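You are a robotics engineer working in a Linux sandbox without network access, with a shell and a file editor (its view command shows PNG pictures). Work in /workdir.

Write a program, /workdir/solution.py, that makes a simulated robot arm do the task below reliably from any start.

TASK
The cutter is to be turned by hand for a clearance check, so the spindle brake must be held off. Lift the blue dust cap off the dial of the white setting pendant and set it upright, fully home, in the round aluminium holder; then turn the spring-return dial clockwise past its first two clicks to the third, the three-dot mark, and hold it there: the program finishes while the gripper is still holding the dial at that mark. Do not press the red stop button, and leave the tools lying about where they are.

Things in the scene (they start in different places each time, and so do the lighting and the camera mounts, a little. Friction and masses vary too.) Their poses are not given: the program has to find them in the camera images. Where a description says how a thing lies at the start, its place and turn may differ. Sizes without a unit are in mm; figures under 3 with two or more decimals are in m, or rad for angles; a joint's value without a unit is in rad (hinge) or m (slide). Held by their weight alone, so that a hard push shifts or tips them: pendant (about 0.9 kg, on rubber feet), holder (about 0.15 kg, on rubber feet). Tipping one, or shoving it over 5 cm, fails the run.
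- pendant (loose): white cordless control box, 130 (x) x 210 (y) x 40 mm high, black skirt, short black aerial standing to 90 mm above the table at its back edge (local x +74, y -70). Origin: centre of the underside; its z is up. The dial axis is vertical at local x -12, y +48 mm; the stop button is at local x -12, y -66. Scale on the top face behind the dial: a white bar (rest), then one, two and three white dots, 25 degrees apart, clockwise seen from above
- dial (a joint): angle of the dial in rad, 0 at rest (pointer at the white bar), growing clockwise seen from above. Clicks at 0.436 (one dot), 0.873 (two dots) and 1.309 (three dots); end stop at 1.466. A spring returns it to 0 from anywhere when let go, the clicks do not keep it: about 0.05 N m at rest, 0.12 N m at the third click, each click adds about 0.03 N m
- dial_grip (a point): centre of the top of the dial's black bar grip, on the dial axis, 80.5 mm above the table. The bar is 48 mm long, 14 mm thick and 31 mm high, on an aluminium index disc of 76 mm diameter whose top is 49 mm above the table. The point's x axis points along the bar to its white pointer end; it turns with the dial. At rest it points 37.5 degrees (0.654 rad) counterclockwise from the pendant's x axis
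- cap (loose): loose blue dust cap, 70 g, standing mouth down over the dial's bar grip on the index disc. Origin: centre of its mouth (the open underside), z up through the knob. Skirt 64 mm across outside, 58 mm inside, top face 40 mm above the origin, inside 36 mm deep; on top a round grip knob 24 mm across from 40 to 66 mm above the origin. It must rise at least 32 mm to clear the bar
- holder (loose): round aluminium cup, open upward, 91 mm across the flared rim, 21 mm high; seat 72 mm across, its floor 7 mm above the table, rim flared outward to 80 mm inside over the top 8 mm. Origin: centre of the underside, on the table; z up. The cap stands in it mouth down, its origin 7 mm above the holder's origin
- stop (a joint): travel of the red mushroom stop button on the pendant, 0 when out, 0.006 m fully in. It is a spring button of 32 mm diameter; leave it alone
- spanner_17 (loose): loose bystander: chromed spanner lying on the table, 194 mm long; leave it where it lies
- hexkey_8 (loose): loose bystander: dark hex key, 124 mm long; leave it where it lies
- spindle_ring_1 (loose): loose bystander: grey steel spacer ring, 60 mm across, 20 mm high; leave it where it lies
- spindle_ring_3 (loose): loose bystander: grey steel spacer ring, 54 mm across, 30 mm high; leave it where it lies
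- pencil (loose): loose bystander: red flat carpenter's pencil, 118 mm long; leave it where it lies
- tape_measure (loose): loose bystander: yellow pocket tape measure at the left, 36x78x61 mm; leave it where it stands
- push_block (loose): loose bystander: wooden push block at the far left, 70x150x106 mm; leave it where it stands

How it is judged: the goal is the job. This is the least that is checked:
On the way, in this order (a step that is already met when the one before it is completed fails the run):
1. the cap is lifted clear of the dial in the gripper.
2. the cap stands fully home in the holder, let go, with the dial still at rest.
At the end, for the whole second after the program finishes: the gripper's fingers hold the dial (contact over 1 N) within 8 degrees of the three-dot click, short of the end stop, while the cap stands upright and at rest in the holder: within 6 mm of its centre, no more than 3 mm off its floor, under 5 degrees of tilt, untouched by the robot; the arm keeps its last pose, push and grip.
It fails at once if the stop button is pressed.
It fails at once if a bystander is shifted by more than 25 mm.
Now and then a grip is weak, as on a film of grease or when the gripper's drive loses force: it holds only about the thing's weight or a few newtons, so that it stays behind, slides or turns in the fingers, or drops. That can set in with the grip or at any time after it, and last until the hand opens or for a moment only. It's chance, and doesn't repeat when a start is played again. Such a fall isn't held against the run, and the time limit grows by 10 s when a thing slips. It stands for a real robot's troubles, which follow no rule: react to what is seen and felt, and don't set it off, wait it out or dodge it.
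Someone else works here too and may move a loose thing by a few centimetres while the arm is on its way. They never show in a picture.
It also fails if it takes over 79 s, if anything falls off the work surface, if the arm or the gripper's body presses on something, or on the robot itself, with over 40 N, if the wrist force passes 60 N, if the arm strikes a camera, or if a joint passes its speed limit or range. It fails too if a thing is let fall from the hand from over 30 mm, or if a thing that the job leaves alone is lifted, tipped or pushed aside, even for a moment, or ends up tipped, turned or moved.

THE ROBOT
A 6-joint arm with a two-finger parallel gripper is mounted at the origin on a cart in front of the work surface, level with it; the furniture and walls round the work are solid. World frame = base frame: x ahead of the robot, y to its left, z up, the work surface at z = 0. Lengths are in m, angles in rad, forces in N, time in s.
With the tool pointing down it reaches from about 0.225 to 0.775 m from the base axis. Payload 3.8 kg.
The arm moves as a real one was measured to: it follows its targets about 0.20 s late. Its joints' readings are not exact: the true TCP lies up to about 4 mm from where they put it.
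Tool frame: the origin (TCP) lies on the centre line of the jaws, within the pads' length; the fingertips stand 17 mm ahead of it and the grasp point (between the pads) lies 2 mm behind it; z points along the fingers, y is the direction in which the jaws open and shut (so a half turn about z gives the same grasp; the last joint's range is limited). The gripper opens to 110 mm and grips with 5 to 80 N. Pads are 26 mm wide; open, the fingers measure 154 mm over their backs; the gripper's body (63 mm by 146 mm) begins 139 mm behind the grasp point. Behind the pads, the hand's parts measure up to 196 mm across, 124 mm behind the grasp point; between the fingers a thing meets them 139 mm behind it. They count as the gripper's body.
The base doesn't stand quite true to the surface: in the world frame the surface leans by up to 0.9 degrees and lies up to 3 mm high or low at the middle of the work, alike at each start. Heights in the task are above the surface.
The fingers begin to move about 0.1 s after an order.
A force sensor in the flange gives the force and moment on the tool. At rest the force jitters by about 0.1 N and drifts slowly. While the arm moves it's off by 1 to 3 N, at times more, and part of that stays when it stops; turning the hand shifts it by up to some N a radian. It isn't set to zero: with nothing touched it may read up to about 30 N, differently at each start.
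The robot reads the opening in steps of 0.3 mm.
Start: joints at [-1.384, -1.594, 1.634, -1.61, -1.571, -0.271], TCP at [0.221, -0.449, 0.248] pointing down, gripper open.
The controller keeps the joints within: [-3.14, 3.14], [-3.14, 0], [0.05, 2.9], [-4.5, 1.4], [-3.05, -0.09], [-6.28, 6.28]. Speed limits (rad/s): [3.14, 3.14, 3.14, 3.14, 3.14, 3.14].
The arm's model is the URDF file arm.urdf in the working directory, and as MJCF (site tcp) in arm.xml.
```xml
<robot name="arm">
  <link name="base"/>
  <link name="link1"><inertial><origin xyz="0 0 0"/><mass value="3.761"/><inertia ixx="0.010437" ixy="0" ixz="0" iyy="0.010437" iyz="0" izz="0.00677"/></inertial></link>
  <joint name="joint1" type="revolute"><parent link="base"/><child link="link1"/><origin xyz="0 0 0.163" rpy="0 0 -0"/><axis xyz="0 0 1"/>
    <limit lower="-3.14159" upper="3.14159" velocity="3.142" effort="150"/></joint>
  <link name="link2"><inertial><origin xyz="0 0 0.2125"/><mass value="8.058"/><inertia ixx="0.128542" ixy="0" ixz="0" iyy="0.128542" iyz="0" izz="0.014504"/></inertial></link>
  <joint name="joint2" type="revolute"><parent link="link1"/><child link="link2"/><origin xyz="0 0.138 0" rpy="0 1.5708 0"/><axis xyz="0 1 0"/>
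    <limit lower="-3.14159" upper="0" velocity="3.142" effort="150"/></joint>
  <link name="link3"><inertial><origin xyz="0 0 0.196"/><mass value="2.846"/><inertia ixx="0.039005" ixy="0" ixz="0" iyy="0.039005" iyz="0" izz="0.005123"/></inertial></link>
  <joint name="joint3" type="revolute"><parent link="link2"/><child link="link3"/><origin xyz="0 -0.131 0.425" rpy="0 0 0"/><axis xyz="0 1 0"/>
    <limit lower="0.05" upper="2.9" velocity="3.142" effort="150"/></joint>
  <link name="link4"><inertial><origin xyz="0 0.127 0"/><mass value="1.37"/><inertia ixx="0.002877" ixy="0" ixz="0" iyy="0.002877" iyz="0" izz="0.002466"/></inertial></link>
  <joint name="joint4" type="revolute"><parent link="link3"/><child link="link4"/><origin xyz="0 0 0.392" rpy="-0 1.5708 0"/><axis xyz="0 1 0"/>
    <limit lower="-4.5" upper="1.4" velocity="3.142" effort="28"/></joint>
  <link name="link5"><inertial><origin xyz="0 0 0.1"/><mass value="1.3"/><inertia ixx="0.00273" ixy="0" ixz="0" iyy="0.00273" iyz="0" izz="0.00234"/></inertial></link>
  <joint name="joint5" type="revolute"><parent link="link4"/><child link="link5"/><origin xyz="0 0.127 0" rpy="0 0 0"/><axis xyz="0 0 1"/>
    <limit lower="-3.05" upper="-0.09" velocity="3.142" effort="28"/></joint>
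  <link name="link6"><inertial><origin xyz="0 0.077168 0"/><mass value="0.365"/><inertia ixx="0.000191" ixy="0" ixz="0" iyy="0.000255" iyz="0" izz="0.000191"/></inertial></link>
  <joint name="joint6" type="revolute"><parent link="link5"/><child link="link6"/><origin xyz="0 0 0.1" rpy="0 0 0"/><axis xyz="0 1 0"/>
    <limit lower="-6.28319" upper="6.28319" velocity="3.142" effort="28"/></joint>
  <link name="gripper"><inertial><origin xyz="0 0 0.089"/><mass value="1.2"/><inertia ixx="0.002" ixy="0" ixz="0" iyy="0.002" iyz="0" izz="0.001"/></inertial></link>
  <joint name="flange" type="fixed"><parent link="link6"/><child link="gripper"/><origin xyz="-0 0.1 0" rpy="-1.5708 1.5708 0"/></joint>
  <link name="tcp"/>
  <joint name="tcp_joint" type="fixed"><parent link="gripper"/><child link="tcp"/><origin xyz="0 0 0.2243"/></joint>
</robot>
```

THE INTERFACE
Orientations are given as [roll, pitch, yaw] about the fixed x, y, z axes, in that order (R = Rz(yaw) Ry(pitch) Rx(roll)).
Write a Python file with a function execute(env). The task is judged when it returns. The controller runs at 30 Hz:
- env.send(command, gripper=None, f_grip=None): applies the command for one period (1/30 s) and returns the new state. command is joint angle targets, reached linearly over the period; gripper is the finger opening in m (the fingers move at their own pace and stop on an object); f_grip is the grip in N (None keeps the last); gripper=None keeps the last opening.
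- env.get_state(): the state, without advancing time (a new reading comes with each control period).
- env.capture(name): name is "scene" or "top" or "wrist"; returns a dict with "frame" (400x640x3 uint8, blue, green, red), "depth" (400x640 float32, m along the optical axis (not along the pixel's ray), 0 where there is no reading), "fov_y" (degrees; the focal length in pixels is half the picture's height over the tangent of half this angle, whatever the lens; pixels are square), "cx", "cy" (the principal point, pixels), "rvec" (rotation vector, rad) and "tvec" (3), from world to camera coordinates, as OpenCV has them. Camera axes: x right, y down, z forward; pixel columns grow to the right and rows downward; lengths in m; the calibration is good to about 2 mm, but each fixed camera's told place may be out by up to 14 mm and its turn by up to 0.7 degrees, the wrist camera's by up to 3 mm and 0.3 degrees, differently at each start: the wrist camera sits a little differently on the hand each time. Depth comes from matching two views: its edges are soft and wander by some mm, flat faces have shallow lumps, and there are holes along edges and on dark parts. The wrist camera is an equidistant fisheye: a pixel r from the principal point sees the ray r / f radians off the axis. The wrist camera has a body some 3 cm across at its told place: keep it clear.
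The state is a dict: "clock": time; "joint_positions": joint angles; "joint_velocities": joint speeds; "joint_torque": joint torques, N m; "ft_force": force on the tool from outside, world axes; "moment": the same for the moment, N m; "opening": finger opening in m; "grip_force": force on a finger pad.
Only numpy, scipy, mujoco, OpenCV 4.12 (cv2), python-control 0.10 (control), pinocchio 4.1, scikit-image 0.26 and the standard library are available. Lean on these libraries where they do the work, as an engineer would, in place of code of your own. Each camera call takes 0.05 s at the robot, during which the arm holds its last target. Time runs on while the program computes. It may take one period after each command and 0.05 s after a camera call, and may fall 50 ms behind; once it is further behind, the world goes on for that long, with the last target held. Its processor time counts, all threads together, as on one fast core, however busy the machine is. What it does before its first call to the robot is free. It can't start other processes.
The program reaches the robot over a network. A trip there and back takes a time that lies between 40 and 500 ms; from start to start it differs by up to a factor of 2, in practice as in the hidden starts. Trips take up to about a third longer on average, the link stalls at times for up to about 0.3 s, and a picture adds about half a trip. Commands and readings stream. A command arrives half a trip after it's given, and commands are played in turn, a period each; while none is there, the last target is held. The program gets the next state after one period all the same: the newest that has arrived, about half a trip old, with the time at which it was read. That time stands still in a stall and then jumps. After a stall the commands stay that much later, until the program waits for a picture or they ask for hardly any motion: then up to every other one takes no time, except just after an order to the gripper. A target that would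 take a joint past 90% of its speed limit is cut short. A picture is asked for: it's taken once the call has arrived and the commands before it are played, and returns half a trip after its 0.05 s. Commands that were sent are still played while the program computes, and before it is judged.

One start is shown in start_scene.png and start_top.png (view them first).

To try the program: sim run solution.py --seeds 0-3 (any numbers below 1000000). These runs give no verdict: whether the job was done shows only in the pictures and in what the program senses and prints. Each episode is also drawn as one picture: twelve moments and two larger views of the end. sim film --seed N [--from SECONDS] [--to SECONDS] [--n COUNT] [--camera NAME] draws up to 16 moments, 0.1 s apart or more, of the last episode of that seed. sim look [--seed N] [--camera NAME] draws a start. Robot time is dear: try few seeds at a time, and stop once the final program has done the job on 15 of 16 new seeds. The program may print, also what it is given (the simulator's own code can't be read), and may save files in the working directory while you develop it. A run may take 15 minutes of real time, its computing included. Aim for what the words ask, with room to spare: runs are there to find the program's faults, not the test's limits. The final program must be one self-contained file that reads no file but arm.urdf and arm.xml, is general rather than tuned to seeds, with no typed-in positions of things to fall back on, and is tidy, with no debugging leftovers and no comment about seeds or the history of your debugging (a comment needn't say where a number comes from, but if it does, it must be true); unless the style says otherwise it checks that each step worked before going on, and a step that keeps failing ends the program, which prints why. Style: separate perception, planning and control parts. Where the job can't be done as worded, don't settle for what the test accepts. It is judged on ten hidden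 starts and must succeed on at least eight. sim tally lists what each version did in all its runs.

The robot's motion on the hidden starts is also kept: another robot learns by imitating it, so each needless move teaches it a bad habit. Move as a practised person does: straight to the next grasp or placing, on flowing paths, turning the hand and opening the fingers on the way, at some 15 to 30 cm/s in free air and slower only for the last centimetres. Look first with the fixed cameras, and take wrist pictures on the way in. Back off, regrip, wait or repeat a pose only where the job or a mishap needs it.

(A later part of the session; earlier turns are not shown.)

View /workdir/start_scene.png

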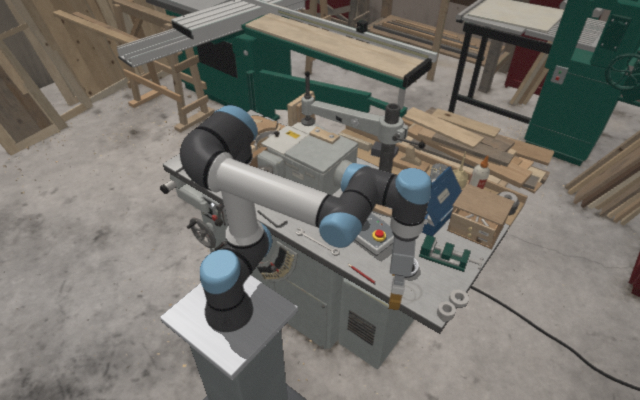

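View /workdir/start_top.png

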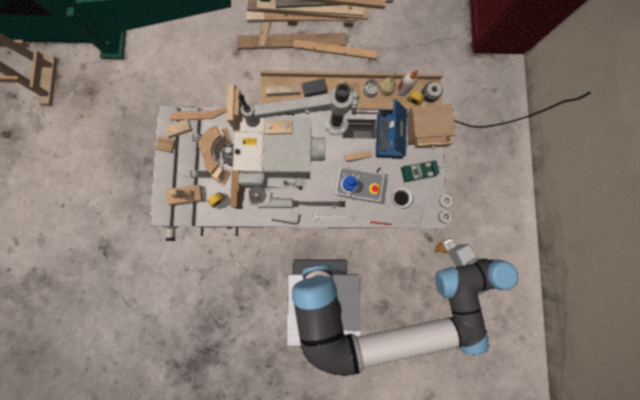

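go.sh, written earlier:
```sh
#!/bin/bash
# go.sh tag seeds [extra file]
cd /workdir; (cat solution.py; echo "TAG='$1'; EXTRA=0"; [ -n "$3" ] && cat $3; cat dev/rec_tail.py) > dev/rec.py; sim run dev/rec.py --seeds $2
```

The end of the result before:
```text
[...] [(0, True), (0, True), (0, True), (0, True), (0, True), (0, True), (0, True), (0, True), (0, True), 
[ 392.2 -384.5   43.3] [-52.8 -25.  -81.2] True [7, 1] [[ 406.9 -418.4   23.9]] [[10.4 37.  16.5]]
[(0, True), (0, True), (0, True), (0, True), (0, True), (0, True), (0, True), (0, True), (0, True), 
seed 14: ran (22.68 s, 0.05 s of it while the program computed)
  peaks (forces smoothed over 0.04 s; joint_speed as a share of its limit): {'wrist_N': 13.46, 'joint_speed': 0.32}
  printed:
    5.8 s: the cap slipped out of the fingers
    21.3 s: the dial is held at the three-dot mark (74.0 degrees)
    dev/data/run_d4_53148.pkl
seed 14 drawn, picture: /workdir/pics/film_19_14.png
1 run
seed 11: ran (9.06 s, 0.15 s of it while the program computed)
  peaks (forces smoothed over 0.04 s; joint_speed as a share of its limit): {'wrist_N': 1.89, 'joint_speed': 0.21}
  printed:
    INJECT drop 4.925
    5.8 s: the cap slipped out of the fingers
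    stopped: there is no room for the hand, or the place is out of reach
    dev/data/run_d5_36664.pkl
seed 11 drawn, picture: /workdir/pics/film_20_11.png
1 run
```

```bash
cd /workdir; python dev/trace.py dev/data/run_d4_53148.pkl 4.4 11 3; python dev/off.py dev/data/run_d4* dev/data/run_d5* | sed 's/array//g' | cut -c1-200; python dev/an11.py dev/data/run_d5* 9 | cut -c1-200
```

View /tmp/w.png

```text
4.48 [ 556.1 -134.6  116.3] [ 556.1 -134.5  118.8] yaw -142 v 2 [ 3.8  2.9 -1.4] 0.08 51.8 0.0 
4.57 [ 556.1 -134.6  116.3] [ 556.1 -134.6  117.3] yaw -142 v 1 [ 4.1  2.9 -0.9] 0.10 51.8 0.0 
4.67 [ 556.1 -134.6  116.3] [ 556.1 -134.6  116.6] yaw -142 v 0 [ 3.9  2.9 -1.3] 0.09 37.9 0.0 
4.78 [ 556.1 -134.6  116.3] [ 556.1 -134.6  116.4] yaw -142 v 0 [3.4 3.2 0.5] 0.11 21.1 25.0 
4.87 [ 556.1 -134.6  119.2] [ 556.2 -134.6  116.4] yaw -142 v 0 [3.  3.2 0.9] 0.09 21.1 25.0 
4.97 [ 556.1 -134.6  129.4] [ 556.1 -134.6  116.4] yaw -142 v 0 [ 3.3  3.2 -0.3] 0.09 21.8 7.1 
5.08 [ 556.1 -134.6  145.5] [ 556.1 -134.6  116.3] yaw -142 v 0 [ 3.6  3.2 -0.8] 0.09 21.8 6.1 
5.17 [ 556.1 -134.7  160.9] [ 556.1 -134.6  116.5] yaw -142 v 1 [ 4.6  3.  -2.1] 0.10 21.8 6.1 
5.28 [ 555.2 -137.2  169.6] [ 555.9 -134.5  119.4] yaw -143 v 5 [ 3.7  2.4 -3.4] 0.09 21.8 6.1 
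5.38 [ 551.6 -146.9  171.4] [ 556.  -134.6  127.4] yaw -143 v 11 [ 4.2  2.3 -3.6] 0.09 21.1 6.1 
5.45 [ 544.8 -165.4  171.4] [ 556.1 -134.7  136.7] yaw -143 v 14 [ 3.2  1.  -1.3] 0.09 14.3 0.2 
5.57 [ 537.  -186.7  171.4] [ 556.3 -135.   152.7] yaw -142 v 13 [ 5.6  2.6 -1.3] 0.09 1.4 0.0 
5.68 [ 532.5 -198.9  171.4] [ 555.2 -138.2  164.1] yaw -142 v 9 [ 3.9  3.3 -1. ] 0.10 0.3 0.0 
5.78 [ 531.6 -201.2  171.5] [ 552.  -146.7  168.6] yaw -142 v 13 [ 2.6  4.3 -1. ] 0.11 0.3 0.0 ('ORDER', 0.052)
5.88 [ 531.6 -201.2  174.3] [ 546.4 -162.   170.4] yaw -142 v 19 [ 3.6  4.8 -2.1] 0.11 0.3 0.0 
5.97 [ 531.6 -201.2  184.1] [ 540.7 -177.8  171. ] yaw -142 v 17 [ 3.1  2.5 -1.8] 0.10 0.3 0.0 
6.08 [ 531.6 -201.2  199.1] [ 535.5 -191.5  171.3] yaw -143 v 9 [ 4.3  2.5 -1.4] 0.11 0.3 0.0 
6.17 [ 531.4 -201.4  212.5] [ 533.3 -196.8  171.6] yaw -143 v 5 [ 4.5  3.1 -2.6] 0.09 14.7 0.0 
6.26 [ 527.8 -204.3  219.1] [ 532.2 -199.4  173.7] yaw -143 v 4 [ 3.9  3.7 -3. ] 0.09 44.0 0.0 
6.35 [ 518.  -212.1  220. ] [ 531.8 -200.5  179.8] yaw -143 v 9 [ 2.6  3.3 -2.4] 0.10 50.8 0.0 
6.42 [ 504.4 -222.9  220. ] [ 531.8 -200.9  186.8] yaw -143 v 12 [ 3.9  2.9 -2.3] 0.09 51.8 0.0 
6.56 [ 492.4 -232.5  220. ] [ 531.5 -201.6  204.2] yaw -142 v 11 [ 4.5  3.2 -1.5] 0.09 51.8 0.0 
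6.66 [ 486.2 -237.4  220. ] [ 529.3 -203.4  212.9] yaw -142 v 8 [ 5.4  3.5 -0.1] 0.10 51.8 0.0 
6.78 [ 485.1 -238.3  220. ] [ 521.7 -209.4  217.6] yaw -142 v 12 [ 5.   3.7 -1.7] 0.10 51.8 0.0 
-- picture
7.26 [ 485.1 -238.2  220. ] [ 486.3 -237.4  220. ] yaw -143 v 2 [ 4.1  2.9 -1.5] 0.11 51.8 0.0 ('ORDER', 0.052)
7.31 [ 485.3 -238.   219.9] [ 485.8 -237.7  220. ] yaw -143 v 1 [ 4.2  3.2 -1.5] 0.11 51.8 0.0 
7.42 [ 487.5 -234.4  218.3] [ 485.3 -238.1  220. ] yaw -143 v 0 [ 4.1  3.3 -1.5] 0.10 51.8 0.0 
7.51 [ 494.2 -224.   213.6] [ 485.2 -238.2  220. ] yaw -143 v 0 [ 4.2  3.2 -1.4] 0.10 51.8 0.0 
7.58 [ 505.3 -206.5  205.7] [ 485.1 -238.2  220. ] yaw -143 v 0 [ 4.4  2.9 -1.4] 0.10 51.8 0.0 
7.69 [ 519.1 -184.9  196. ] [ 485.7 -237.4  219.6] yaw -143 v 2 [ 4.3  2.9 -1.9] 0.10 51.8 0.0 
7.81 [ 532.9 -163.2  186.2] [ 487.7 -234.3  218.2] yaw -143 v 6 [ 3.3  2.3 -1. ] 0.08 51.8 0.0 
7.91 [ 544.4 -145.1  178.1] [ 492.7 -226.6  214.8] yaw -143 v 14 [ 2.2  1.5 -0.4] 0.08 51.8 0.0 
8.02 [ 551.6 -133.9  173.1] [ 502.6 -211.6  207.9] yaw -143 v 22 [4.  3.3 0.5] 0.08 51.8 0.0 
8.11 [ 554.2 -129.7  171.2] [ 513.6 -194.8  200.3] yaw -143 v 25 [ 3.9  2.3 -1. ] 0.08 51.8 0.0 
8.20 [ 554.5 -129.3  171. ] [ 525.4 -176.4  192. ] yaw -143 v 25 [ 4.3  4.  -1.5] 0.10 51.8 0.0 
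-- picture
8.72 [ 554.5 -129.3  170.5] [ 554.1 -129.9  171.3] yaw -142 v 1 [ 4.   2.9 -1.4] 0.09 51.8 0.0 
8.83 [ 554.4 -129.3  167.1] [ 554.3 -129.5  171.1] yaw -142 v 0 [ 3.8  2.6 -1.1] 0.08 51.8 0.0 
8.90 [ 554.1 -129.5  159.4] [ 554.4 -129.4  171. ] yaw -142 v 0 [ 3.4  2.3 -0.8] 0.09 51.8 0.0 
9.02 [ 553.7 -129.6  148.1] [ 554.5 -129.3  170.9] yaw -143 v 0 [ 3.7  3.3 -1.2] 0.09 51.8 0.0 
9.12 [ 553.2 -129.8  135.7] [ 554.5 -129.3  170. ] yaw -143 v 2 [ 3.2  2.6 -1.5] 0.08 51.8 0.0 
9.22 [ 552.9 -130.   125.2] [ 554.4 -129.4  166.8] yaw -143 v 5 [ 3.8  2.7 -0.6] 0.09 51.8 0.0 
9.32 [ 552.6 -130.1  118.7] [ 554.3 -129.5  159.7] yaw -144 v 8 [ 3.8  3.2 -1. ] 0.08 51.8 0.0 
9.40 [ 552.5 -130.1  116.3] [ 554.  -129.6  152.7] yaw -144 v 10 [ 3.1  2.4 -1.6] 0.09 51.8 0.0 
9.54 [ 552.5 -130.1  116.1] [ 553.4 -129.9  137.8] yaw -146 v 11 [ 3.6  3.1 -1.5] 0.09 51.8 0.0 
9.63 [ 552.5 -130.1  116.1] [ 553.  -129.9  128.9] yaw -146 v 8 [ 4.1  3.5 -1.3] 0.09 51.8 0.0 
9.68 [ 552.5 -130.1  116.1] [ 552.9 -130.   125.7] yaw -147 v 7 [ 5.2  3.2 -1.7] 0.09 51.8 0.0 ('ORDER', 0.0)
9.74 [ 552.5 -130.1  116.1] [ 552.7 -130.   121.7] yaw -147 v 5 [ 3.6  3.2 -2.1] 0.09 51.8 0.0 
9.84 [ 552.5 -130.1  116.1] [ 552.6 -130.1  118.4] yaw -147 v 2 [ 4.   3.1 -1.7] 0.10 51.8 0.0 
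9.94 [ 552.5 -130.1  116.1] [ 552.5 -130.1  117. ] yaw -147 v 1 [ 3.7  2.8 -1.3] 0.09 51.8 0.0 
10.03 [ 552.5 -130.1  116.1] [ 552.5 -130.1  116.5] yaw -147 v 0 [ 4.   2.7 -1.3] 0.10 40.6 0.0 
10.13 [ 552.5 -130.1  116.2] [ 552.5 -130.1  116.3] yaw -147 v 0 [ 3.4  3.3 -0.1] 0.09 19.8 25.0 
10.24 [ 552.5 -130.1  119. ] [ 552.6 -130.1  116.2] yaw -147 v 0 [3.4 3.4 0.5] 0.10 19.8 25.0 
10.34 [ 552.5 -130.1  129.3] [ 552.6 -130.1  116.2] yaw -147 v 0 [3.7 3.1 0.6] 0.10 19.8 25.0 
10.43 [ 552.5 -130.1  145.4] [ 552.6 -130.1  116.2] yaw -147 v 0 [3.6 3.3 0.6] 0.10 19.8 25.0 
10.53 [ 552.5 -130.2  160.8] [ 552.5 -130.1  116.6] yaw -147 v 1 [ 4.1  2.9 -1.9] 0.09 19.8 25.0 
10.63 [ 551.6 -132.7  169.6] [ 552.3 -130.   119.7] yaw -148 v 6 [ 4.   3.2 -3.2] 0.09 19.8 25.0 
10.72 [ 548.2 -142.4  171.4] [ 552.4 -130.   127.2] yaw -148 v 10 [ 4.8  3.1 -3.8] 0.09 19.8 25.0 
10.81 [ 541.8 -161.   171.4] [ 552.5 -130.1  137.1] yaw -148 v 13 [ 4.6  2.6 -3. ] 0.10 19.8 25.0 
10.93 [ 533.1 -185.8  171.4] [ 552.7 -130.5  152.7] yaw -147 v 13 [ 4.   4.3 -1.7] 0.10 19.8 25.0 
dev/data/run_d4_53148.pkl top [ 552.5 -116.8   49. ] 38.2 [ 449. -423.    0.] mount [ -71.7   21.3 -204.1] [-2.9 -0.5  0. ]
 0.7 op 110.5 cap (([ 556.7, -133.3,   52.6]), 0.8, ([134.4, 440.4, 195.5])) H [ 448.5 -430.9    3.9] bar None [38.2  nan]
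 3.3 op 51.8 cap (([ 557.2, -135.1,   53.3]), 1.0, ([ -9.4,  -0.3, 119.1])) H False bar None [37.5 -5. ]
 7.2 op 51.8 cap (([ 555.2, -129.7,   53. ]), 0.7, ([-113.8,   43.6,  166.9])) H False bar None [37.5  nan]
 8.6 op 51.8 cap (([ 553.4, -130.1,   53.1]), 0.8, ([ -6.9,   3.2, 121.2])) H False bar None [37.5 -0.5]
 12.5 op 19.8 cap (([ 452.4, -418.3,  108.6]), 0.4, ([ 0.1, -0.2, 62.7])) H [ 447.6 -430.4    3.1] bar None [37.5  nan]
 14.7 op 51.1 cap (([ 448.3, -430.5,   11.1]), 0.7, ([-0.3, -0.5, 61.7])) H [ 447.  -430.9    3.6] bar None [37.5  nan]
 17.3 op 51.8 cap None H False bar [ 556.9 -134.4   53.3] [37.  0.]
 21.3 op 11.6 cap (([ 450.5, -431.2,    9.7]), 1.4, ([ -95.5, -300.1,   66.9])) H False bar None [37. 74.]
dev/data/run_d5_36664.pkl top [ 456.1 -266.9   49. ] 17.3 [545.  -7.   0.] mount [ -71.7   21.3 -204.1] [-3.8 -0.3  0. ]
 0.7 op 110.5 cap (([ 474.5, -270.6,   49.5]), 1.6, ([ 47.6, 306. , 198.6])) H [555.6  -9.5  -1.5] bar None [17.3  nan]
 2.7 op 51.8 cap (([ 476.2, -272.4,   51.5]), 1.3, ([-11.2,   1.7, 118.7])) H [558.  -10.3   0.9] bar None [17.  -7.5]
 7.5 op 51.8 cap (([536.2, -45.6,  36.4]), 93.3, ([-45. ,   9.2, 183.7])) H [558.8  -9.6   2.3] bar [ 476.8 -271.7   52.8] [15.  -0.5]
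[536.2 -45.6  36.4] [  93.3 -108.4]
18 [[ 611.2  -95.6    2.2]
 [ 611.2 -120.6    2.5]
 [ 586.2 -145.6    2.3]
 [ 661.2  -45.6    2.4]
 [ 611.2 -145.6    2.7]
 [ 561.2 -170.6    2.2]
 [ 586.2 -170.6    2.6]
 [ 611.2 -170.6    2.9]
 [ 686.2  -45.6    2.7]
 [ 586.2 -195.6    2.8]
 [ 611.2 -195.6    3.1]
 [ 711.2  -45.6    3.1]]
[526.7 -74.   34.7] [ 22.9  69.  -68.6] True [24, 12] [[479.3 -67.5  30.7]
 [479.  -66.   37. ]
 [479.4 -72.7  36.3]
 [477.8 -73.3  34.6]] [[  9.   47.1  -3.6]
 [  3.5  47.9  -7. ]
 [  8.3  45.3 -11. ]
 [ 10.2  46.7 -10.6]]
[(1302, True), (1640, True), (645, True), (639, True), (191, True), (0, True), (0, True), (0, True), (14, True), (1102, True), (1485, True), (329, True), (250, True), (57, True), (0, True), (0, True),
[526.7 -74.   34.7] [ 22.9  69.  -68.6] True [28, 12] [[479.3 -67.5  30.7]
 [479.  -66.   37. ]
 [479.4 -72.7  36.3]
 [477.8 -73.3  34.6]] [[ -9.  -47.1  -3.6]
 [ -3.5 -47.9  -7. ]
 [ -8.3 -45.3 -11. ]
 [-10.2 -46.7 -10.6]]
[(1116, True), (1222, True), (611, True), (630, True), (191, True), (0, True), (0, True), (0, True), (9, True), (688, True), (863, True), (275, True), (250, True), (57, True), (0, True), (0, True), (0
[526.7 -74.   34.7] [ 19.1  57.5 -79.5] True [23, 9] [[479.3 -67.5  30.7]
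 [479.  -66.   37. ]
 [479.4 -72.7  36.3]
 [477.8 -73.3  34.6]] [[ 9.5 47.1 -2.1]
 [ 4.6 47.9 -6.4]
 [ 9.9 45.3 -9.5]
 [11.8 46.7 -8.8]]
[(1911, True), (2096, True), (771, True), (860, True), (219, True), (0, True), (5, False), (0, True), (58, False), (1744, True), (2120, True), (551, True), (485, True), (65, True), (0, True), (1, Fals
[526.7 -74.   34.7] [ 19.1  57.5 -79.5] True [23, 9] [[479.3 -67.5  30.7]
 [479.  -66.   37. ]
 [479.4 -72.7  36.3]
 [477.8 -73.3  34.6]] [[ -9.5 -47.1  -2.1]
 [ -4.6 -47.9  -6.4]
 [ -9.9 -45.3  -9.5]
 [-11.8 -46.7  -8.8]]
[(1848, True), (1858, True), (739, True), (833, True), (214, True), (0, True), (0, False), (0, True), (45, False), (1586, True), (1672, True), (503, True), (463, True), (60, True), (0, True), (0, Fals
[524.  -82.3  43. ] [ 22.9  69.  -68.6] True [18, 10] [[479.3 -67.5  30.7]
 [479.  -66.   37. ]
 [479.4 -72.7  36.3]
 [477.8 -73.3  34.6]] [[ 9.  47.1  8.4]
 [ 3.5 47.9  5. ]
 [ 8.3 45.3  1. ]
 [10.2 46.7  1.4]]
[(1269, True), (1554, True), (624, True), (577, True), (175, True), (0, True), (0, True), (0, True), (14, True), (1006, True), (1379, True), (320, True), (236, True), (54, True), (0, True), (0, True),
[524.  -82.3  43. ] [ 22.9  69.  -68.6] True [18, 10] [[479.3 -67.5  30.7]
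 [479.  -66.   37. ]
 [479.4 -72.7  36.3]
 [477.8 -73.3  34.6]] [[ -9.  -47.1   8.4]
 [ -3.5 -47.9   5. ]
 [ -8.3 -45.3   1. ]
 [-10.2 -46.7   1.4]]
[(1092, True), (1192, True), (599, True), (570, True), (175, True), (0, True), (0, True), (0, True), (9, True), (607, True), (776, True), (270, True), (236, True), (54, True), (0, True), (0, True), (0
[524.5 -80.9  44.3] [ 19.1  57.5 -79.5] True [17, 6] [[479.  -66.   37. ]
 [479.4 -72.7  36.3]
 [477.8 -73.3  34.6]
 [477.7 -74.4  38.4]] [[ 4.6 47.9  5.6]
 [ 9.9 45.3  2.5]
 [11.8 46.7  3.2]
 [10.4 46.4 -0.6]]
[(1902, True), (2085, True), (751, True), (810, True), (195, True), (0, True), (5, False), (0, True), (50, False), (1677, True), (2027, True), (541, True), (471, True), (62, True), (0, True), (1, Fals
[524.5 -80.9  44.3] [ 19.1  57.5 -79.5] True [17, 6] [[479.  -66.   37. ]
 [479.4 -72.7  36.3]
 [477.8 -73.3  34.6]
 [477.7 -74.4  38.4]] [[ -4.6 -47.9   5.6]
 [ -9.9 -45.3   2.5]
 [-11.8 -46.7   3.2]
 [-10.4 -46.4  -0.6]]
[(1844, True), (1852, True), (730, True), (783, True), (190, True), (0, True), (0, False), (0, True), (45, False), (1579, True), (1657, True), (499, True), (449, True), (57, True), (0, True), (0, Fals
```

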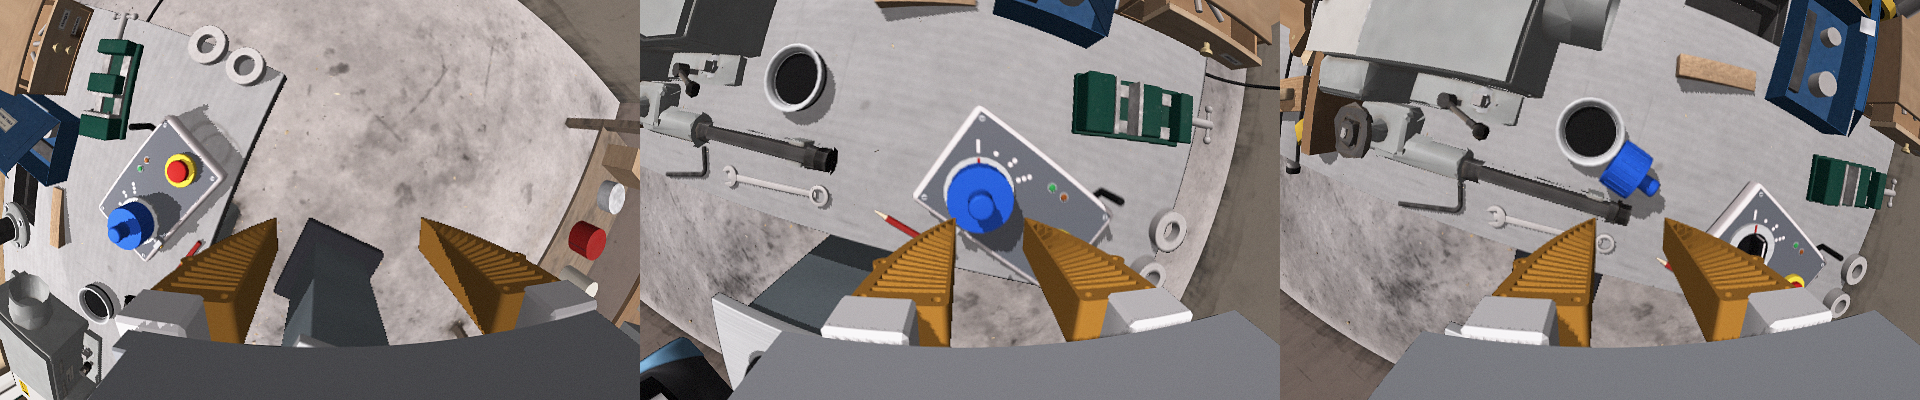

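```bash
cd /workdir; PYTHONPATH=dev python - <<'E'
from ed import *
between("def skirt_grasps(","def righted_poses(",'''def leaning_grasps(cap, hand, along):
    """Grasps of a tipped cap, some way along its axis, that lean against the righting turn by
    about half of it."""
    downs = [pointing_down(cap.p, heading(cap.axis) + flip).R for flip in (0, np.pi)]
    downs.sort(key=lambda R: (R * hand.R.inv()).magnitude())
    return [Pose(cap.p + along * cap.axis, Rotation.from_rotvec(-share * righting_turn(cap)) * R)
            for share in (0.5, 0.4) for R in downs]


def tipped_grasp(cap, hand, points, arm):
    """A grasp of a tipped cap, and the width it closes on: the skirt, or if that is hemmed in,
    the knob."""
    skirt = leaning_grasps(cap, hand, 0.03)
    try:
        return first_clear(skirt + [backed_off(grasp, 0.012) for grasp in skirt], points, arm,
                           2 * CAP_RADIUS + SIDE_ROOM), 2 * CAP_RADIUS
    except JobError:
        return first_clear(leaning_grasps(cap, hand, CAP_HEIGHT), points, arm,
                           2 * KNOB_RADIUS + SIDE_ROOM), 2 * KNOB_RADIUS


''')
rep("put a cap, held by its skirt, down on one of the spots after the turn.","put a tipped cap down on one of the spots after the righting turn.")
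rep("OPENING, WIDE_OPENING = 0.052, 0.082\n","OPENING = 0.052\nSIDE_ROOM = 0.018          # spare opening round a tipped cap\n")
between("    def right_cap(","    def knob_grasp(",'''    def right_cap(self):
        """Take a tipped cap, turn it and put it down on bare table."""
        robot = self.robot
        spots, seen_from_above = list(islice(free_spots(self.cap_view, self.cap.p), 12)), self.scene
        grasp, width = tipped_grasp(self.cap, robot.target, self.scene, self.arm)
        robot.open(width + SIDE_ROOM)
        robot.follow(lift_and_cross(robot.target, backed_off(grasp)))
        if not self.update_cap(self.look(), self.SEARCH) or self.cap.tilt < MAX_LEAN:
            return "the cap is not where it was"
        scene = np.r_[seen_from_above, self.scene]
        grasp, width = tipped_grasp(self.cap, robot.target, scene, self.arm)
        place = first_clear(righted_poses(grasp, self.cap, spots), scene, self.arm, width + SIDE_ROOM)
        robot.open(width + SIDE_ROOM)
        if not robot.approach(path_to_grasp(robot.target, grasp, SEATING_SPEED), settle=0.1):
            return "the fingers bumped into something on the way to the cap"
        if not robot.close_on(width, self.CAP_GRIP):
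            return "no firm grip on the tipped cap"
        if problem := self.carry(lift_and_cross(grasp, place.shifted(0.025 * UP))):
            return problem
        self.cap = place * (robot.target.inv() * self.cap)
        robot.approach(Path(robot.target).to(place, SEATING_SPEED / 2), robot.LAG)
        robot.open(width + SIDE_ROOM)
        robot.wait(0.3)
        robot.follow(Path(robot.target).to(backed_off(robot.target, 0.08)))
        return None

''')
between("        in_hand = robot.target.inv() * self.cap\n        kept =","    def seat_cap(",'''        return self.carry(lift_and_cross(robot.target, above_seat(seat)))

    def carry(self, path):
        """Follow a path with the cap, keeping track of where it was last felt."""
        robot = self.robot
        in_hand = robot.target.inv() * self.cap

        def lost():
            if not robot.is_empty():
                self.cap = robot.measured * in_hand
            return robot.is_empty()

        if not robot.follow(path, trouble=lost):
            return "the cap slipped out of the fingers"
        self.cap = robot.target * in_hand
        return None

''')
rep('''        if self.update_cap(self.look_around(self.cap.p), np.inf):
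            return
''','''        if robot.target.axis[2] < -0.99:
            above = np.array([*self.cap.p[:2], CARRY_HEIGHT + CAP_HEIGHT])
            robot.follow(lift_and_cross(robot.target, Pose(above, robot.target.R)))
            if self.update_cap(self.look(), self.SEARCH) and self.cap.tilt < MAX_LEAN:
                return
        if self.update_cap(self.look_around(self.cap.p), np.inf):
            return
''')
save()
E
dev/go.sh d6 14 /tmp/i1.py; dev/go.sh d7 11 /tmp/i3.py
```

```text
seed 14: ran (35.45 s, 0.14 s of it while the program computed)
  peaks (forces smoothed over 0.04 s; joint_speed as a share of its limit): {'wrist_N': 20.71, 'joint_speed': 0.41}
  printed:
    INJECT drop 5.9167
    6.7 s: the cap slipped out of the fingers
    18.5 s: the tipped cap has been turned
    34.0 s: the dial is held at the three-dot mark (74.0 degrees)
    dev/data/run_d6_53148.pkl
seed 14 drawn, picture: /workdir/pics/film_21_14.png
1 run
seed 11: ran (22.6 s, 0.18 s of it while the program computed)
  peaks (forces smoothed over 0.04 s; joint_speed as a share of its limit): {'wrist_N': 5.59, 'joint_speed': 0.32}
  printed:
    INJECT drop 5.0333
    6.0 s: the cap slipped out of the fingers
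    21.2 s: the dial is held at the three-dot mark (73.5 degrees)
    dev/data/run_d7_36664.pkl
seed 11 drawn, picture: /workdir/pics/film_22_11.png
1 run
```

```bash
cd /workdir; python dev/off.py dev/data/run_d7* dev/data/run_d6* | sed 's/array//g' | cut -c1-200; python dev/trace.py dev/data/run_d6_53148.pkl 10 21 8
```

View /tmp/w.png

```text
dev/data/run_d7_36664.pkl top [ 456.1 -266.9   49. ] 17.3 [545.  -7.   0.] mount [ -71.7   21.3 -204.1] [-3.8 -0.3  0. ]
 0.7 op 110.5 cap (([ 474.5, -270.6,   49.5]), 1.6, ([ 47.6, 306. , 198.6])) H [555.6  -9.5  -1.5] bar None [17.3  nan]
 2.9 op 51.8 cap (([ 476. , -272. ,   51.4]), 1.7, ([-11.1,   2.3, 118.8])) H [557.5 -10.5   1. ] bar None [16.5 -7. ]
 7.7 op 51.8 cap (([ 472.7, -272.3,   51.6]), 1.4, ([ 27.6, -34.8, 119.4])) H [558.4 -10.3   1.5] bar None [16.5 -0.5]
 8.6 op 51.8 cap (([ 472.5, -272.5,   51.5]), 1.4, ([  4.4,  -6.9, 118.4])) H [558.  -10.3   1.1] bar None [16.5 -0.5]
 12.4 op 19.8 cap (([554.4, -21.2, 105.5]), 1.2, ([-0.8, -1. , 63. ])) H [559.5  -9.5   2.9] bar None [16.5 -0.5]
 14.7 op 51.5 cap (([559.6,  -9.5,  10. ]), 0.8, ([-0.7, -0.9, 62.8])) H [558.3  -9.8   2.7] bar None [16.5  nan]
 17.2 op 51.8 cap (([559. ,  -9.3,   8.2]), 1.1, ([-151.8,  216.2,  121.2])) H False bar [ 475.9 -272.6   52. ] [15.5  0. ]
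 21.2 op 11.6 cap None H False bar None [15.5 73.5]
dev/data/run_d6_53148.pkl top [ 552.5 -116.8   49. ] 38.2 [ 449. -423.    0.] mount [ -71.7   21.3 -204.1] [-2.9 -0.5  0. ]
 0.7 op 110.5 cap (([ 556.7, -133.3,   52.6]), 0.8, ([134.4, 440.4, 195.5])) H [ 448.5 -430.9    3.9] bar None [38.2  nan]
 3.3 op 51.8 cap (([ 557.2, -135.1,   53.3]), 1.0, ([ -9.4,  -0.3, 119.1])) H False bar None [37.5 -5. ]
 8.1 op 51.8 cap (([ 355.6, -402.4,   33. ]), 89.0, ([169.9,   8.8, 138.1])) H [ 447.2 -431.3    3.4] bar [ 556.2 -134.    53.1] [37.  0.]
 9.6 op 51.8 cap (([ 356.5, -399.3,   32.9]), 88.7, ([124.8,   4.5, 187.1])) H [ 447.5 -431.9    3. ] bar [ 556.2 -133.9   52.9] [37.5  0. ]
 11.4 op 81.8 cap (([ 355.8, -401.8,   32.7]), 88.3, ([17.2, -2.3, 83.3])) H [ 446.9 -430.7    3.6] bar None [37.5  nan]
 20.9 op 91.7 cap (([ 531. , -472.7,    4.2]), 0.8, ([-58.1,   1.4, 216.1])) H [ 442.2 -429.6    3.6] bar [ 555.3 -133.4   53. ] [37.5  0.5]
 22.1 op 51.8 cap (([ 531.4, -474.7,    4.6]), 0.6, ([ -4.6,  -3.7, 126.8])) H [ 442.2 -429.8    3.9] bar None [37.5  nan]
 25.4 op 21.1 cap (([ 449.5, -434.2,  109. ]), 0.6, ([ 0.6,  0.2, 62.7])) H [ 442.6 -429.6    3.4] bar None [37.5  nan]
 27.5 op 48.4 cap (([ 444. , -430.3,   11.2]), 0.8, ([-0. , -0.7, 62.3])) H [ 442.1 -430.4    3.5] bar None [37.5  nan]
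 30.1 op 51.8 cap None H False bar [ 556.9 -134.4   53.2] [37.  0.]
 34.0 op 11.9 cap (([ 446. , -430.6,    9.7]), 1.6, ([ -91. , -302.7,   66.7])) H False bar None [37. 74.]
10.13 [ 443.1 -343.8  192.4] [ 451.6 -331.8  219.9] yaw -143 v 1 [ 3.8  3.  -1.3] 0.10 72.6 0.0 
10.40 [ 430.1 -362.   150.5] [ 448.1 -336.4  209.7] yaw -144 v 10 [3.4 2.3 0.2] 0.09 81.8 0.0 
10.66 [ 421.3 -374.4  107.6] [ 437.3 -350.   176.4] yaw -149 v 17 [ 4.3  3.2 -1.1] 0.10 81.8 0.0 
10.93 [ 420.6 -375.3   74.3] [ 425.7 -366.2  136.9] yaw -156 v 17 [ 3.7  4.2 -0.6] 0.12 81.8 0.0 
-- picture
11.52 [ 420.6 -375.3   72.9] [ 420.6 -375.2   74.1] yaw -159 v 1 [ 2.9  2.4 -1. ] 0.10 81.8 0.0 ('ORDER', 0.082)
11.58 [ 420.3 -375.4   72.6] [ 420.6 -375.3   73.5] yaw -159 v 1 [ 3.6  2.8 -1.1] 0.10 81.8 0.0 
11.88 [ 414.6 -377.3   66.9] [ 420.6 -375.3   72.9] yaw -159 v 0 [ 3.5  2.7 -1.5] 0.10 81.8 0.0 
12.15 [ 405.6 -380.3   57.6] [ 418.  -376.3   70.2] yaw -159 v 3 [ 3.4  2.8 -0.8] 0.10 81.8 0.0 
12.39 [ 396.5 -383.4   48.4] [ 411.2 -378.5   63.3] yaw -158 v 5 [ 3.1  3.2 -1.4] 0.11 81.8 0.0 
12.67 [ 390.8 -385.3   42.6] [ 402.1 -381.6   54. ] yaw -156 v 5 [ 3.2  2.4 -0.4] 0.09 81.8 0.0 
12.95 [ 390.5 -385.4   42.2] [ 394.3 -384.1   46.1] yaw -155 v 3 [ 3.   2.8 -0.6] 0.10 81.8 0.0 
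12.97 [ 390.5 -385.4   42.2] [ 393.7 -384.3   45.5] yaw -155 v 3 [ 3.3  3.1 -1.1] 0.10 81.8 0.0 ('ORDER', 0.0)
13.21 [ 390.5 -385.4   42.2] [ 391.1 -385.3   42.9] yaw -155 v 1 [5.  3.4 1.2] 0.18 81.8 1.3 
13.47 [ 390.5 -385.4   42.6] [ 390.6 -385.6   42.5] yaw -155 v 0 [4.1 2.5 1. ] 0.25 61.7 26.3 
13.75 [ 390.5 -385.4   74.6] [ 390.6 -385.6   42.5] yaw -155 v 0 [4.1 2.3 1.1] 0.25 61.7 26.3 
14.01 [ 391.3 -386.   117.4] [ 390.3 -385.2   51.3] yaw -155 v 10 [ 4.1  3.  -3.5] 0.09 61.7 24.9 
14.28 [ 409.1 -398.3  120. ] [ 390.9 -385.6   95.3] yaw -155 v 16 [ 4.4  3.4 -2.6] 0.09 61.7 24.9 
14.55 [ 439. -419.  120.] [ 396.9 -389.6  117. ] yaw -155 v 6 [ 2.4  2.5 -2.8] 0.08 61.7 24.9 
14.78 [ 469.1 -439.9  120. ] [ 413.5 -400.7  117.7] yaw -155 v 12 [ 2.9  3.5 -1.8] 0.08 61.7 24.9 
15.06 [ 499.1 -460.7  120. ] [ 444.4 -421.6  116.9] yaw -155 v 14 [ 3.3  0.8 -0.7] 0.10 61.7 24.9 
15.33 [ 521.6 -476.2  108.7] [ 476.4 -442.9  116.8] yaw -155 v 14 [ 5.6  4.  -2.2] 0.09 61.7 24.9 
15.61 [ 524.  -477.9   72.2] [ 507.  -463.7  116.3] yaw -155 v 12 [ 3.5  4.  -0.7] 0.04 61.7 24.9 
15.85 [ 524.  -477.9   68.3] [ 521.1 -475.7   98.2] yaw -155 v 13 [ 4.6  2.7 -2.2] 0.03 61.7 24.9 
16.07 [ 524.  -477.9   64.8] [ 523.5 -477.6   75.2] yaw -155 v 7 [ 3.7  2.8 -1.9] 0.07 61.7 24.9 
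16.39 [ 524.  -477.9   58.2] [ 523.9 -477.9   68.1] yaw -155 v 1 [ 4.4  3.2 -1.5] 0.07 61.7 24.9 
16.68 [ 524.  -477.9   51.6] [ 524.  -477.9   65.6] yaw -155 v 2 [ 4.8  3.  -1.6] 0.08 61.7 24.9 
16.95 [ 524.  -477.9   45.3] [ 524.  -477.9   59.4] yaw -155 v 2 [ 4.3  2.8 -0.9] 0.09 61.7 24.9 
17.22 [ 524.  -477.9   43.4] [ 524.  -477.9   52.8] yaw -155 v 2 [ 4.2  3.2 -1.1] 0.09 61.7 24.9 
17.48 [ 524.  -477.9   43.4] [ 524.3 -478.1   47.3] yaw -155 v 1 [2.3 4.8 8.5] 0.62 61.7 25.0 
17.51 [ 524.  -477.9   43.4] [ 524.4 -478.2   47. ] yaw -155 v 1 [ 1.9  5.3 10.6] 0.74 61.7 25.0 ('ORDER', 0.082)
17.74 [ 524.  -477.9   43.4] [ 524.9 -478.5   45.9] yaw -154 v 0 [-0.5  7.5 18.3] 1.41 61.7 25.0 
17.98 [ 515.4 -482.    53.3] [ 524.  -477.9   43.6] yaw -155 v 0 [ 4.5  2.9 -0.9] 0.09 79.8 0.0 
18.28 [ 482.6 -497.6   90.7] [ 523.  -478.3   44.5] yaw -155 v 3 [ 4.4  3.1 -1.7] 0.09 81.8 0.0 
18.54 [ 473.7 -501.8  100.9] [ 505.1 -487.    64.9] yaw -155 v 18 [ 4.8  4.7 -2.3] 0.09 81.8 0.0 
18.58 [ 473.7 -501.8  100.9] [ 500.4 -489.4   70.3] yaw -155 v 19 [ 4.3  3.4 -2.1] 0.09 81.8 0.0 ('ORDER', 0.09183999999999999)
18.82 [ 473.7 -501.8  119.3] [ 479.3 -499.7   94.7] yaw -155 v 8 [ 3.7  3.2 -0.6] 0.10 81.8 0.0 
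19.07 [ 473.7 -501.8  185.5] [ 474.1 -501.6  103.8] yaw -155 v 6 [ 4.5  2.7 -2.9] 0.09 91.7 0.0 
19.34 [ 473.8 -501.8  219.5] [ 473.8 -502.1  141.8] yaw -155 v 21 [ 4.   2.8 -3.2] 0.09 91.7 0.0 
19.62 [ 475.  -501.2  220. ] [ 473.9 -502.5  200. ] yaw -155 v 15 [ 3.6  2.9 -0.1] 0.09 91.7 0.0 
19.88 [ 476.6 -500.4  220. ] [ 473.9 -501.4  217.2] yaw -155 v 1 [ 4.5  3.1 -1.5] 0.09 91.7 0.0 
20.12 [ 477.3 -500.1  220. ] [ 475.2 -499.4  217.3] yaw -155 v 1 [ 3.5  2.2 -0.4] 0.08 91.7 0.0 
-- picture
20.89 [ 477.4 -500.1  220. ] [ 477.4 -500.1  220. ] yaw -155 v 0 [ 4.   3.  -1.8] 0.09 91.7 0.0 ('ORDER', 0.052)
```

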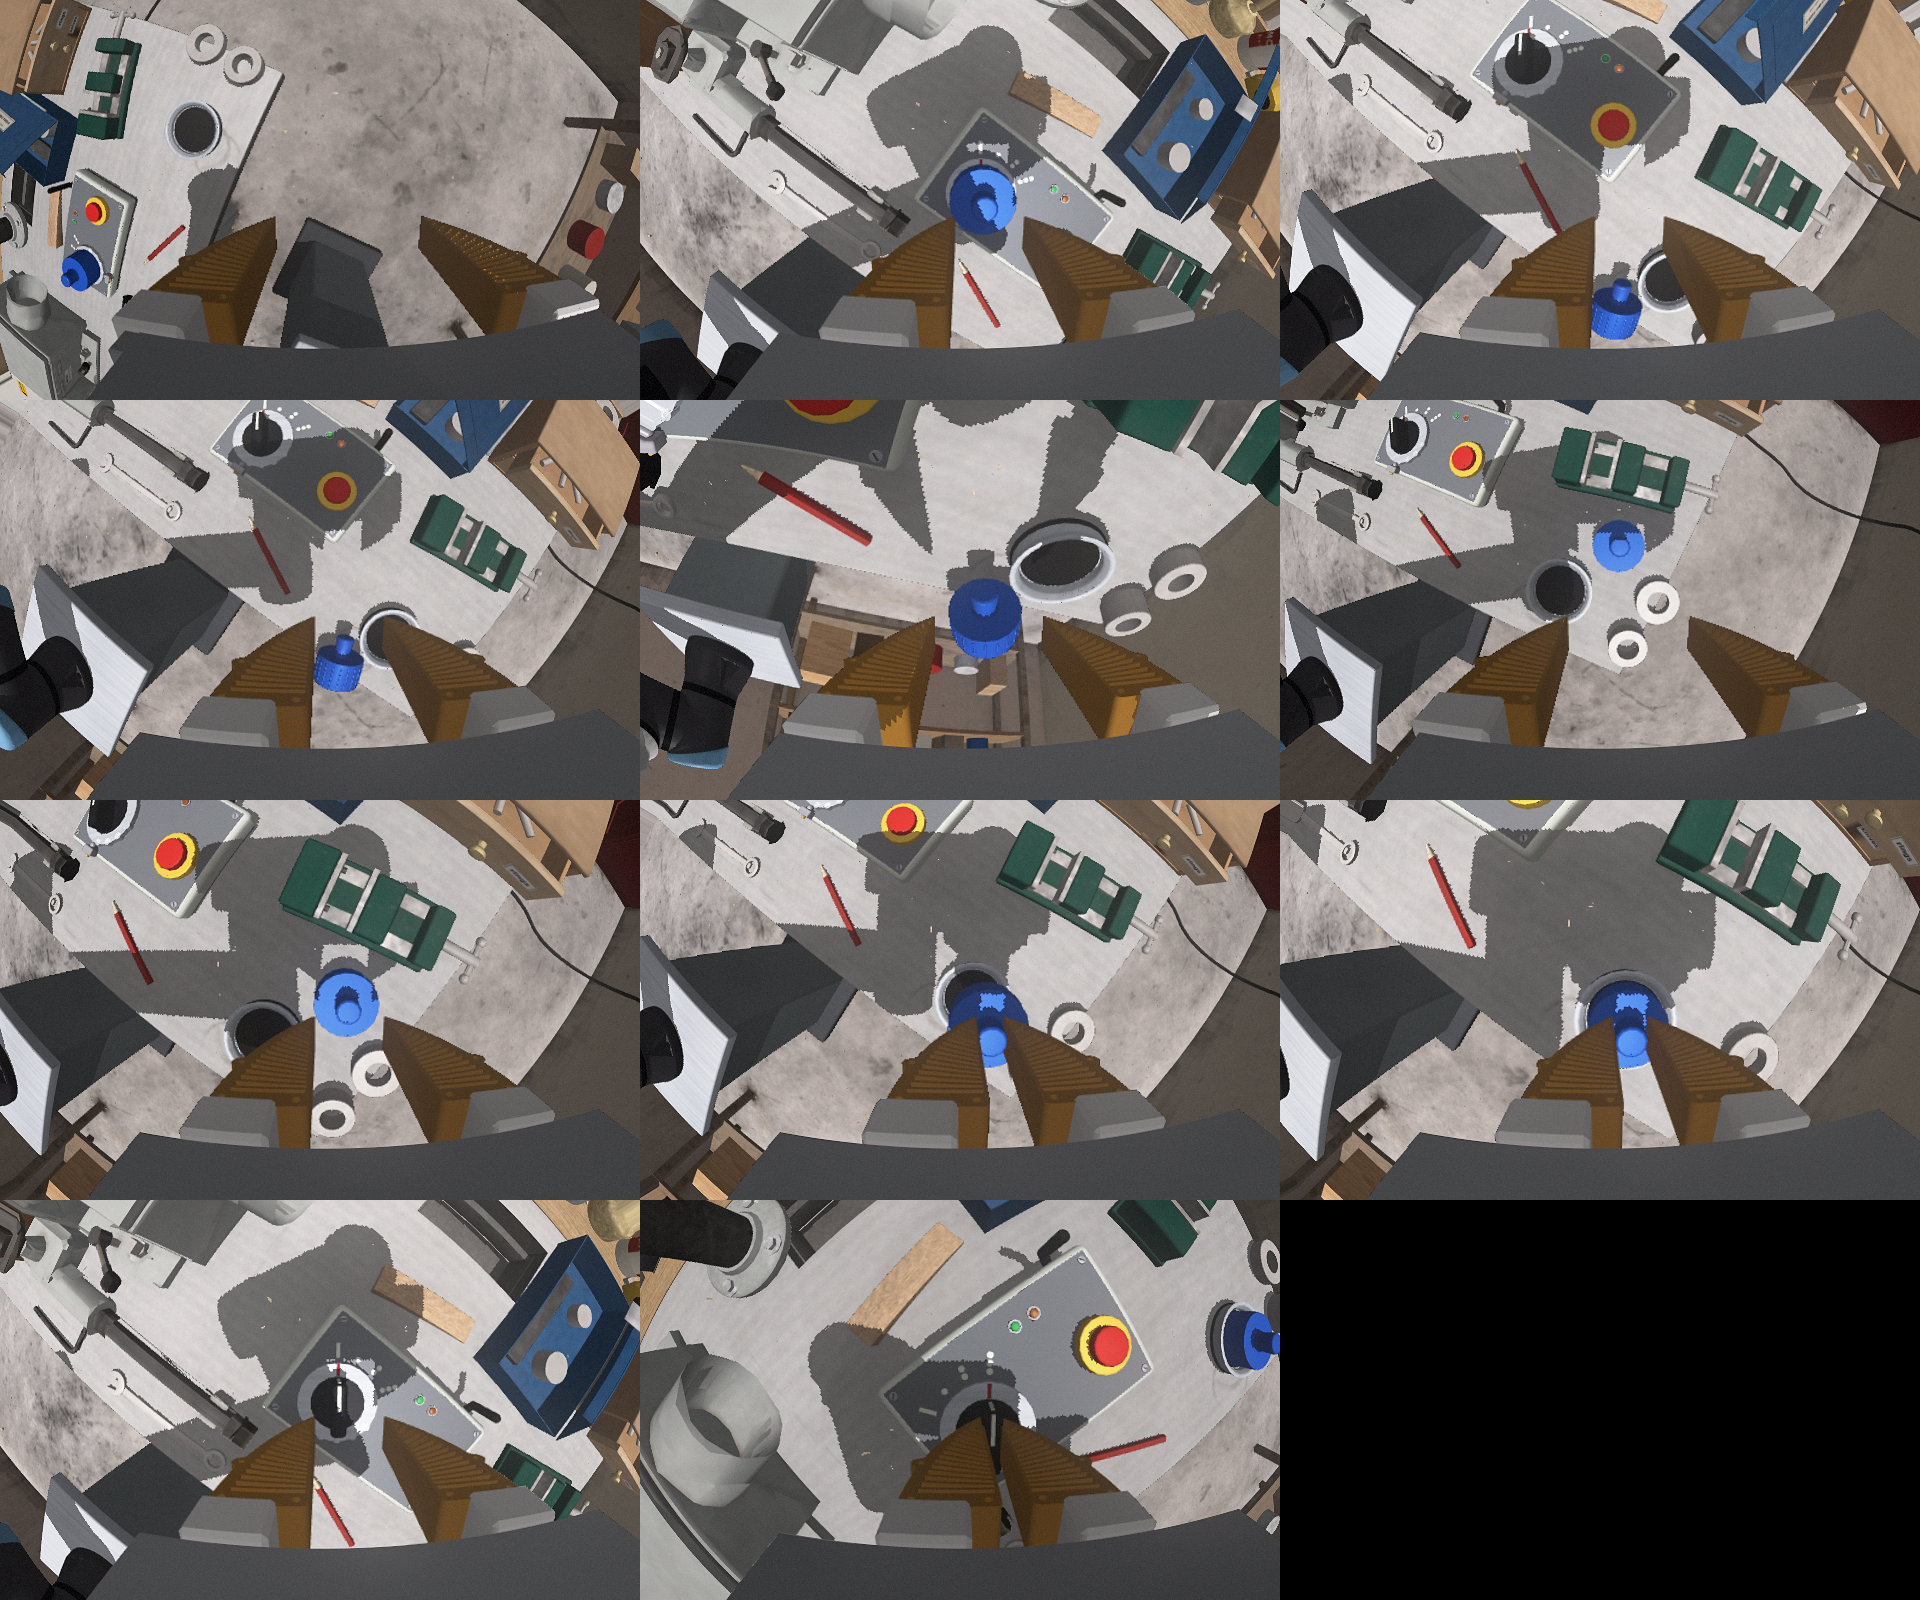

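```bash
cd /workdir; PYTHONPATH=dev python - <<'E'
from ed import *
rep(".tilt) + 0.001",".tilt) + 0.003")
rep("if self.update_cap(self.look(), self.SEARCH) and self.cap.tilt < MAX_LEAN:","if self.update_cap(self.look(), np.inf) and self.cap.tilt < MAX_LEAN:")
between("def path_to_seat(","# ------------------------------------------------------------------------------- control",'''def path_to_seat(start, seat, speed):
    """Down into the holder, at the given speed from just above its rim."""
    path = Path(start)
    if level_distance(seat.p, start.p) > 0.008:
        path.to(above_seat(seat))
    slow_from = min(0.028, path.end.p[2] - seat.p[2])
    return path.to(seat.shifted(slow_from * UP), overlap=0.3).to(seat, speed, overlap=0.35)


''')
between("            if robot.approach(path_to_seat(","        raise JobError(\"the cap does not go",'''            # Fingers that lose the cap shut above its knob, so a weak grip calls for a slow descent.
            firm = not weak()
            path = path_to_seat(robot.target, seat, SEATING_SPEED if firm else SEATING_SPEED / 2)
            if robot.approach(path, robot.LAG, trouble=weak if firm else robot.is_empty):
                return None
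            if robot.is_empty():
                return "the cap slipped out of the fingers"
            if robot.measured.p[2] - seat.p[2] < 0.005:
                return None
            if firm and weak():
                self.report("the grip on the cap has weakened")
            else:
                self.report("the cap met something above the holder's floor")
                robot.follow(Path(robot.target).to(above_seat(seat)))
''')
rep('''        in_hand = robot.target.inv() * self.cap
        for _ in range(self.TRIES):
''','''        in_hand = robot.target.inv() * self.cap

        def weak():
            return not robot.holds(2 * KNOB_RADIUS)

        for _ in range(self.TRIES):
''')
save()
E
cat > /tmp/i4.py <<'E'

def _inject():
    plain = Robot.step; st = dict(n=None)
    def step(self, pose):
        if st['n'] is None and self.grip == 25.0 and pose.p[2] < 0.108: st['n'] = 0
        if st['n'] is not None:
            st['n'] += 1
            if st['n'] == 1: self.order = (0.026, None); print('INJECT drop', self.state['clock'])
            if st['n'] == 4: self.order = (0.0, None)
        plain(self, pose)
    Robot.step = step
_inject()
E
dev/go.sh d8 10 /tmp/i4.py; python dev/trace.py dev/data/run_d8_66981.pkl 6.4 10 3
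```

```text
seed 10: ran (15.57 s)
  peaks (forces smoothed over 0.04 s; joint_speed as a share of its limit): {'wrist_N': 14.77, 'joint_speed': 0.32}
  printed:
    INJECT drop 6.7
    7.2 s: the grip on the cap has weakened
    7.6 s: the cap slipped out of the fingers
    14.1 s: the dial is held at the three-dot mark (74.5 degrees)
    dev/data/run_d8_66981.pkl
seed 10 drawn, picture: /workdir/pics/film_23_10.png
1 run
6.48 [ 578.2 -145.7  157.5] [ 577.7 -145.8  171.1] yaw -161 v 0 [2.7 6.8 4.5] 0.00 21.1 25.0 
6.55 [ 578.6 -145.7  139.5] [ 577.7 -145.7  171.1] yaw -161 v 0 [2.1 6.8 4.7] 0.00 21.1 25.0 
6.66 [ 579.1 -145.7  120.1] [ 577.9 -145.7  170.4] yaw -161 v 2 [2.6 6.5 4.8] 0.01 21.1 25.0 
6.73 [ 579.4 -145.7  105.5] [ 577.9 -145.7  168.4] yaw -161 v 4 [2.3 6.5 5.3] 0.00 21.1 25.0 ('ORDER', 0.026)
6.88 [ 579.6 -145.6   97.7] [ 578.5 -145.8  157. ] yaw -161 v 12 [2.9 7.2 6.3] -0.00 21.1 25.0 ('ORDER', 0.0)
6.94 [ 579.6 -145.6   93.1] [ 578.8 -145.8  148.7] yaw -161 v 15 [2.9 6.6 6.6] 0.01 21.1 25.0 
7.05 [ 579.6 -145.6   88.2] [ 579.2 -145.8  130.7] yaw -161 v 17 [3.8 7.7 5.1] 0.01 21.1 25.0 
7.17 [ 579.4 -145.7  112.3] [ 579.4 -145.7  112.5] yaw -161 v 11 [2.7 6.9 3.7] 0.01 25.2 0.0 
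-- picture
7.67 [ 579.3 -145.8  125.2] [ 579.8 -145.9  115.9] yaw -161 v 9 [3.6 6.6 6.1] 0.00 0.3 0.0 ('ORDER', 0.052)
7.70 [ 579.3 -145.8  125.6] [ 579.8 -145.9  118.4] yaw -161 v 6 [3.  6.4 6. ] 0.01 0.3 0.0 
7.78 [ 579.3 -145.8  130.5] [ 579.6 -145.9  122.2] yaw -161 v 3 [2.8 7.2 5.4] -0.01 0.3 0.0 
7.88 [ 579.3 -145.8  142.4] [ 579.4 -145.8  124.1] yaw -161 v 1 [2.6 6.6 5.2] -0.00 0.3 0.0 
7.98 [ 579.3 -145.8  157.1] [ 579.3 -145.8  124.9] yaw -161 v 1 [2.5 6.5 4.7] -0.00 7.2 0.0 
8.08 [ 579.6 -145.8  167.5] [ 579.2 -145.7  126.7] yaw -161 v 3 [3.1 7.  4.3] 0.01 40.6 0.0 
8.20 [ 580.6 -146.2  170.9] [ 579.2 -145.7  133.5] yaw -161 v 9 [1.9 7.8 4.5] 0.01 51.1 0.0 
-- picture
8.68 [ 580.6 -146.2  171. ] [ 580.6 -146.2  169.7] yaw -161 v 1 [2.3 6.9 4.7] 0.01 51.8 0.0 
8.79 [ 579.2 -148.2  170.3] [ 580.6 -146.2  170.5] yaw -161 v 1 [2.7 7.  4.4] 0.02 51.8 0.0 
8.90 [ 573.3 -155.9  167.7] [ 580.7 -146.2  170.9] yaw -161 v 0 [2.4 6.9 4.8] 0.02 51.8 0.0 
9.00 [ 561.9 -170.9  162.6] [ 580.6 -146.3  170.9] yaw -161 v 0 [2.4 7.1 4.6] 0.01 51.8 0.0 
9.09 [ 546.6 -191.   155.8] [ 580.1 -147.   170.7] yaw -161 v 2 [3.3 7.  5.4] 0.02 51.8 0.0 
9.20 [ 530.3 -212.6  148.4] [ 577.2 -150.7  169.4] yaw -161 v 8 [3.5 8.3 4.8] 0.01 51.8 0.0 
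9.29 [ 514.1 -233.8  141.2] [ 571.5 -158.5  166.9] yaw -161 v 15 [4.  7.8 4.7] -0.00 51.8 0.0 
9.36 [ 500.4 -251.9  135.1] [ 564.9 -167.4  163.9] yaw -161 v 20 [3.2 7.5 5.8] -0.02 51.8 0.0 
9.50 [ 491.7 -263.4  131.2] [ 546.4 -192.3  155.5] yaw -161 v 24 [2.6 5.8 5.6] -0.01 51.8 0.0 
9.58 [ 488.2 -268.   129.6] [ 534.2 -208.6  150. ] yaw -161 v 26 [2.5 7.2 4.8] -0.00 51.8 0.0 
9.64 [ 487.8 -268.5  129.4] [ 525.4 -220.3  146.1] yaw -161 v 26 [3.  8.3 5.3] 0.01 51.8 0.0
```

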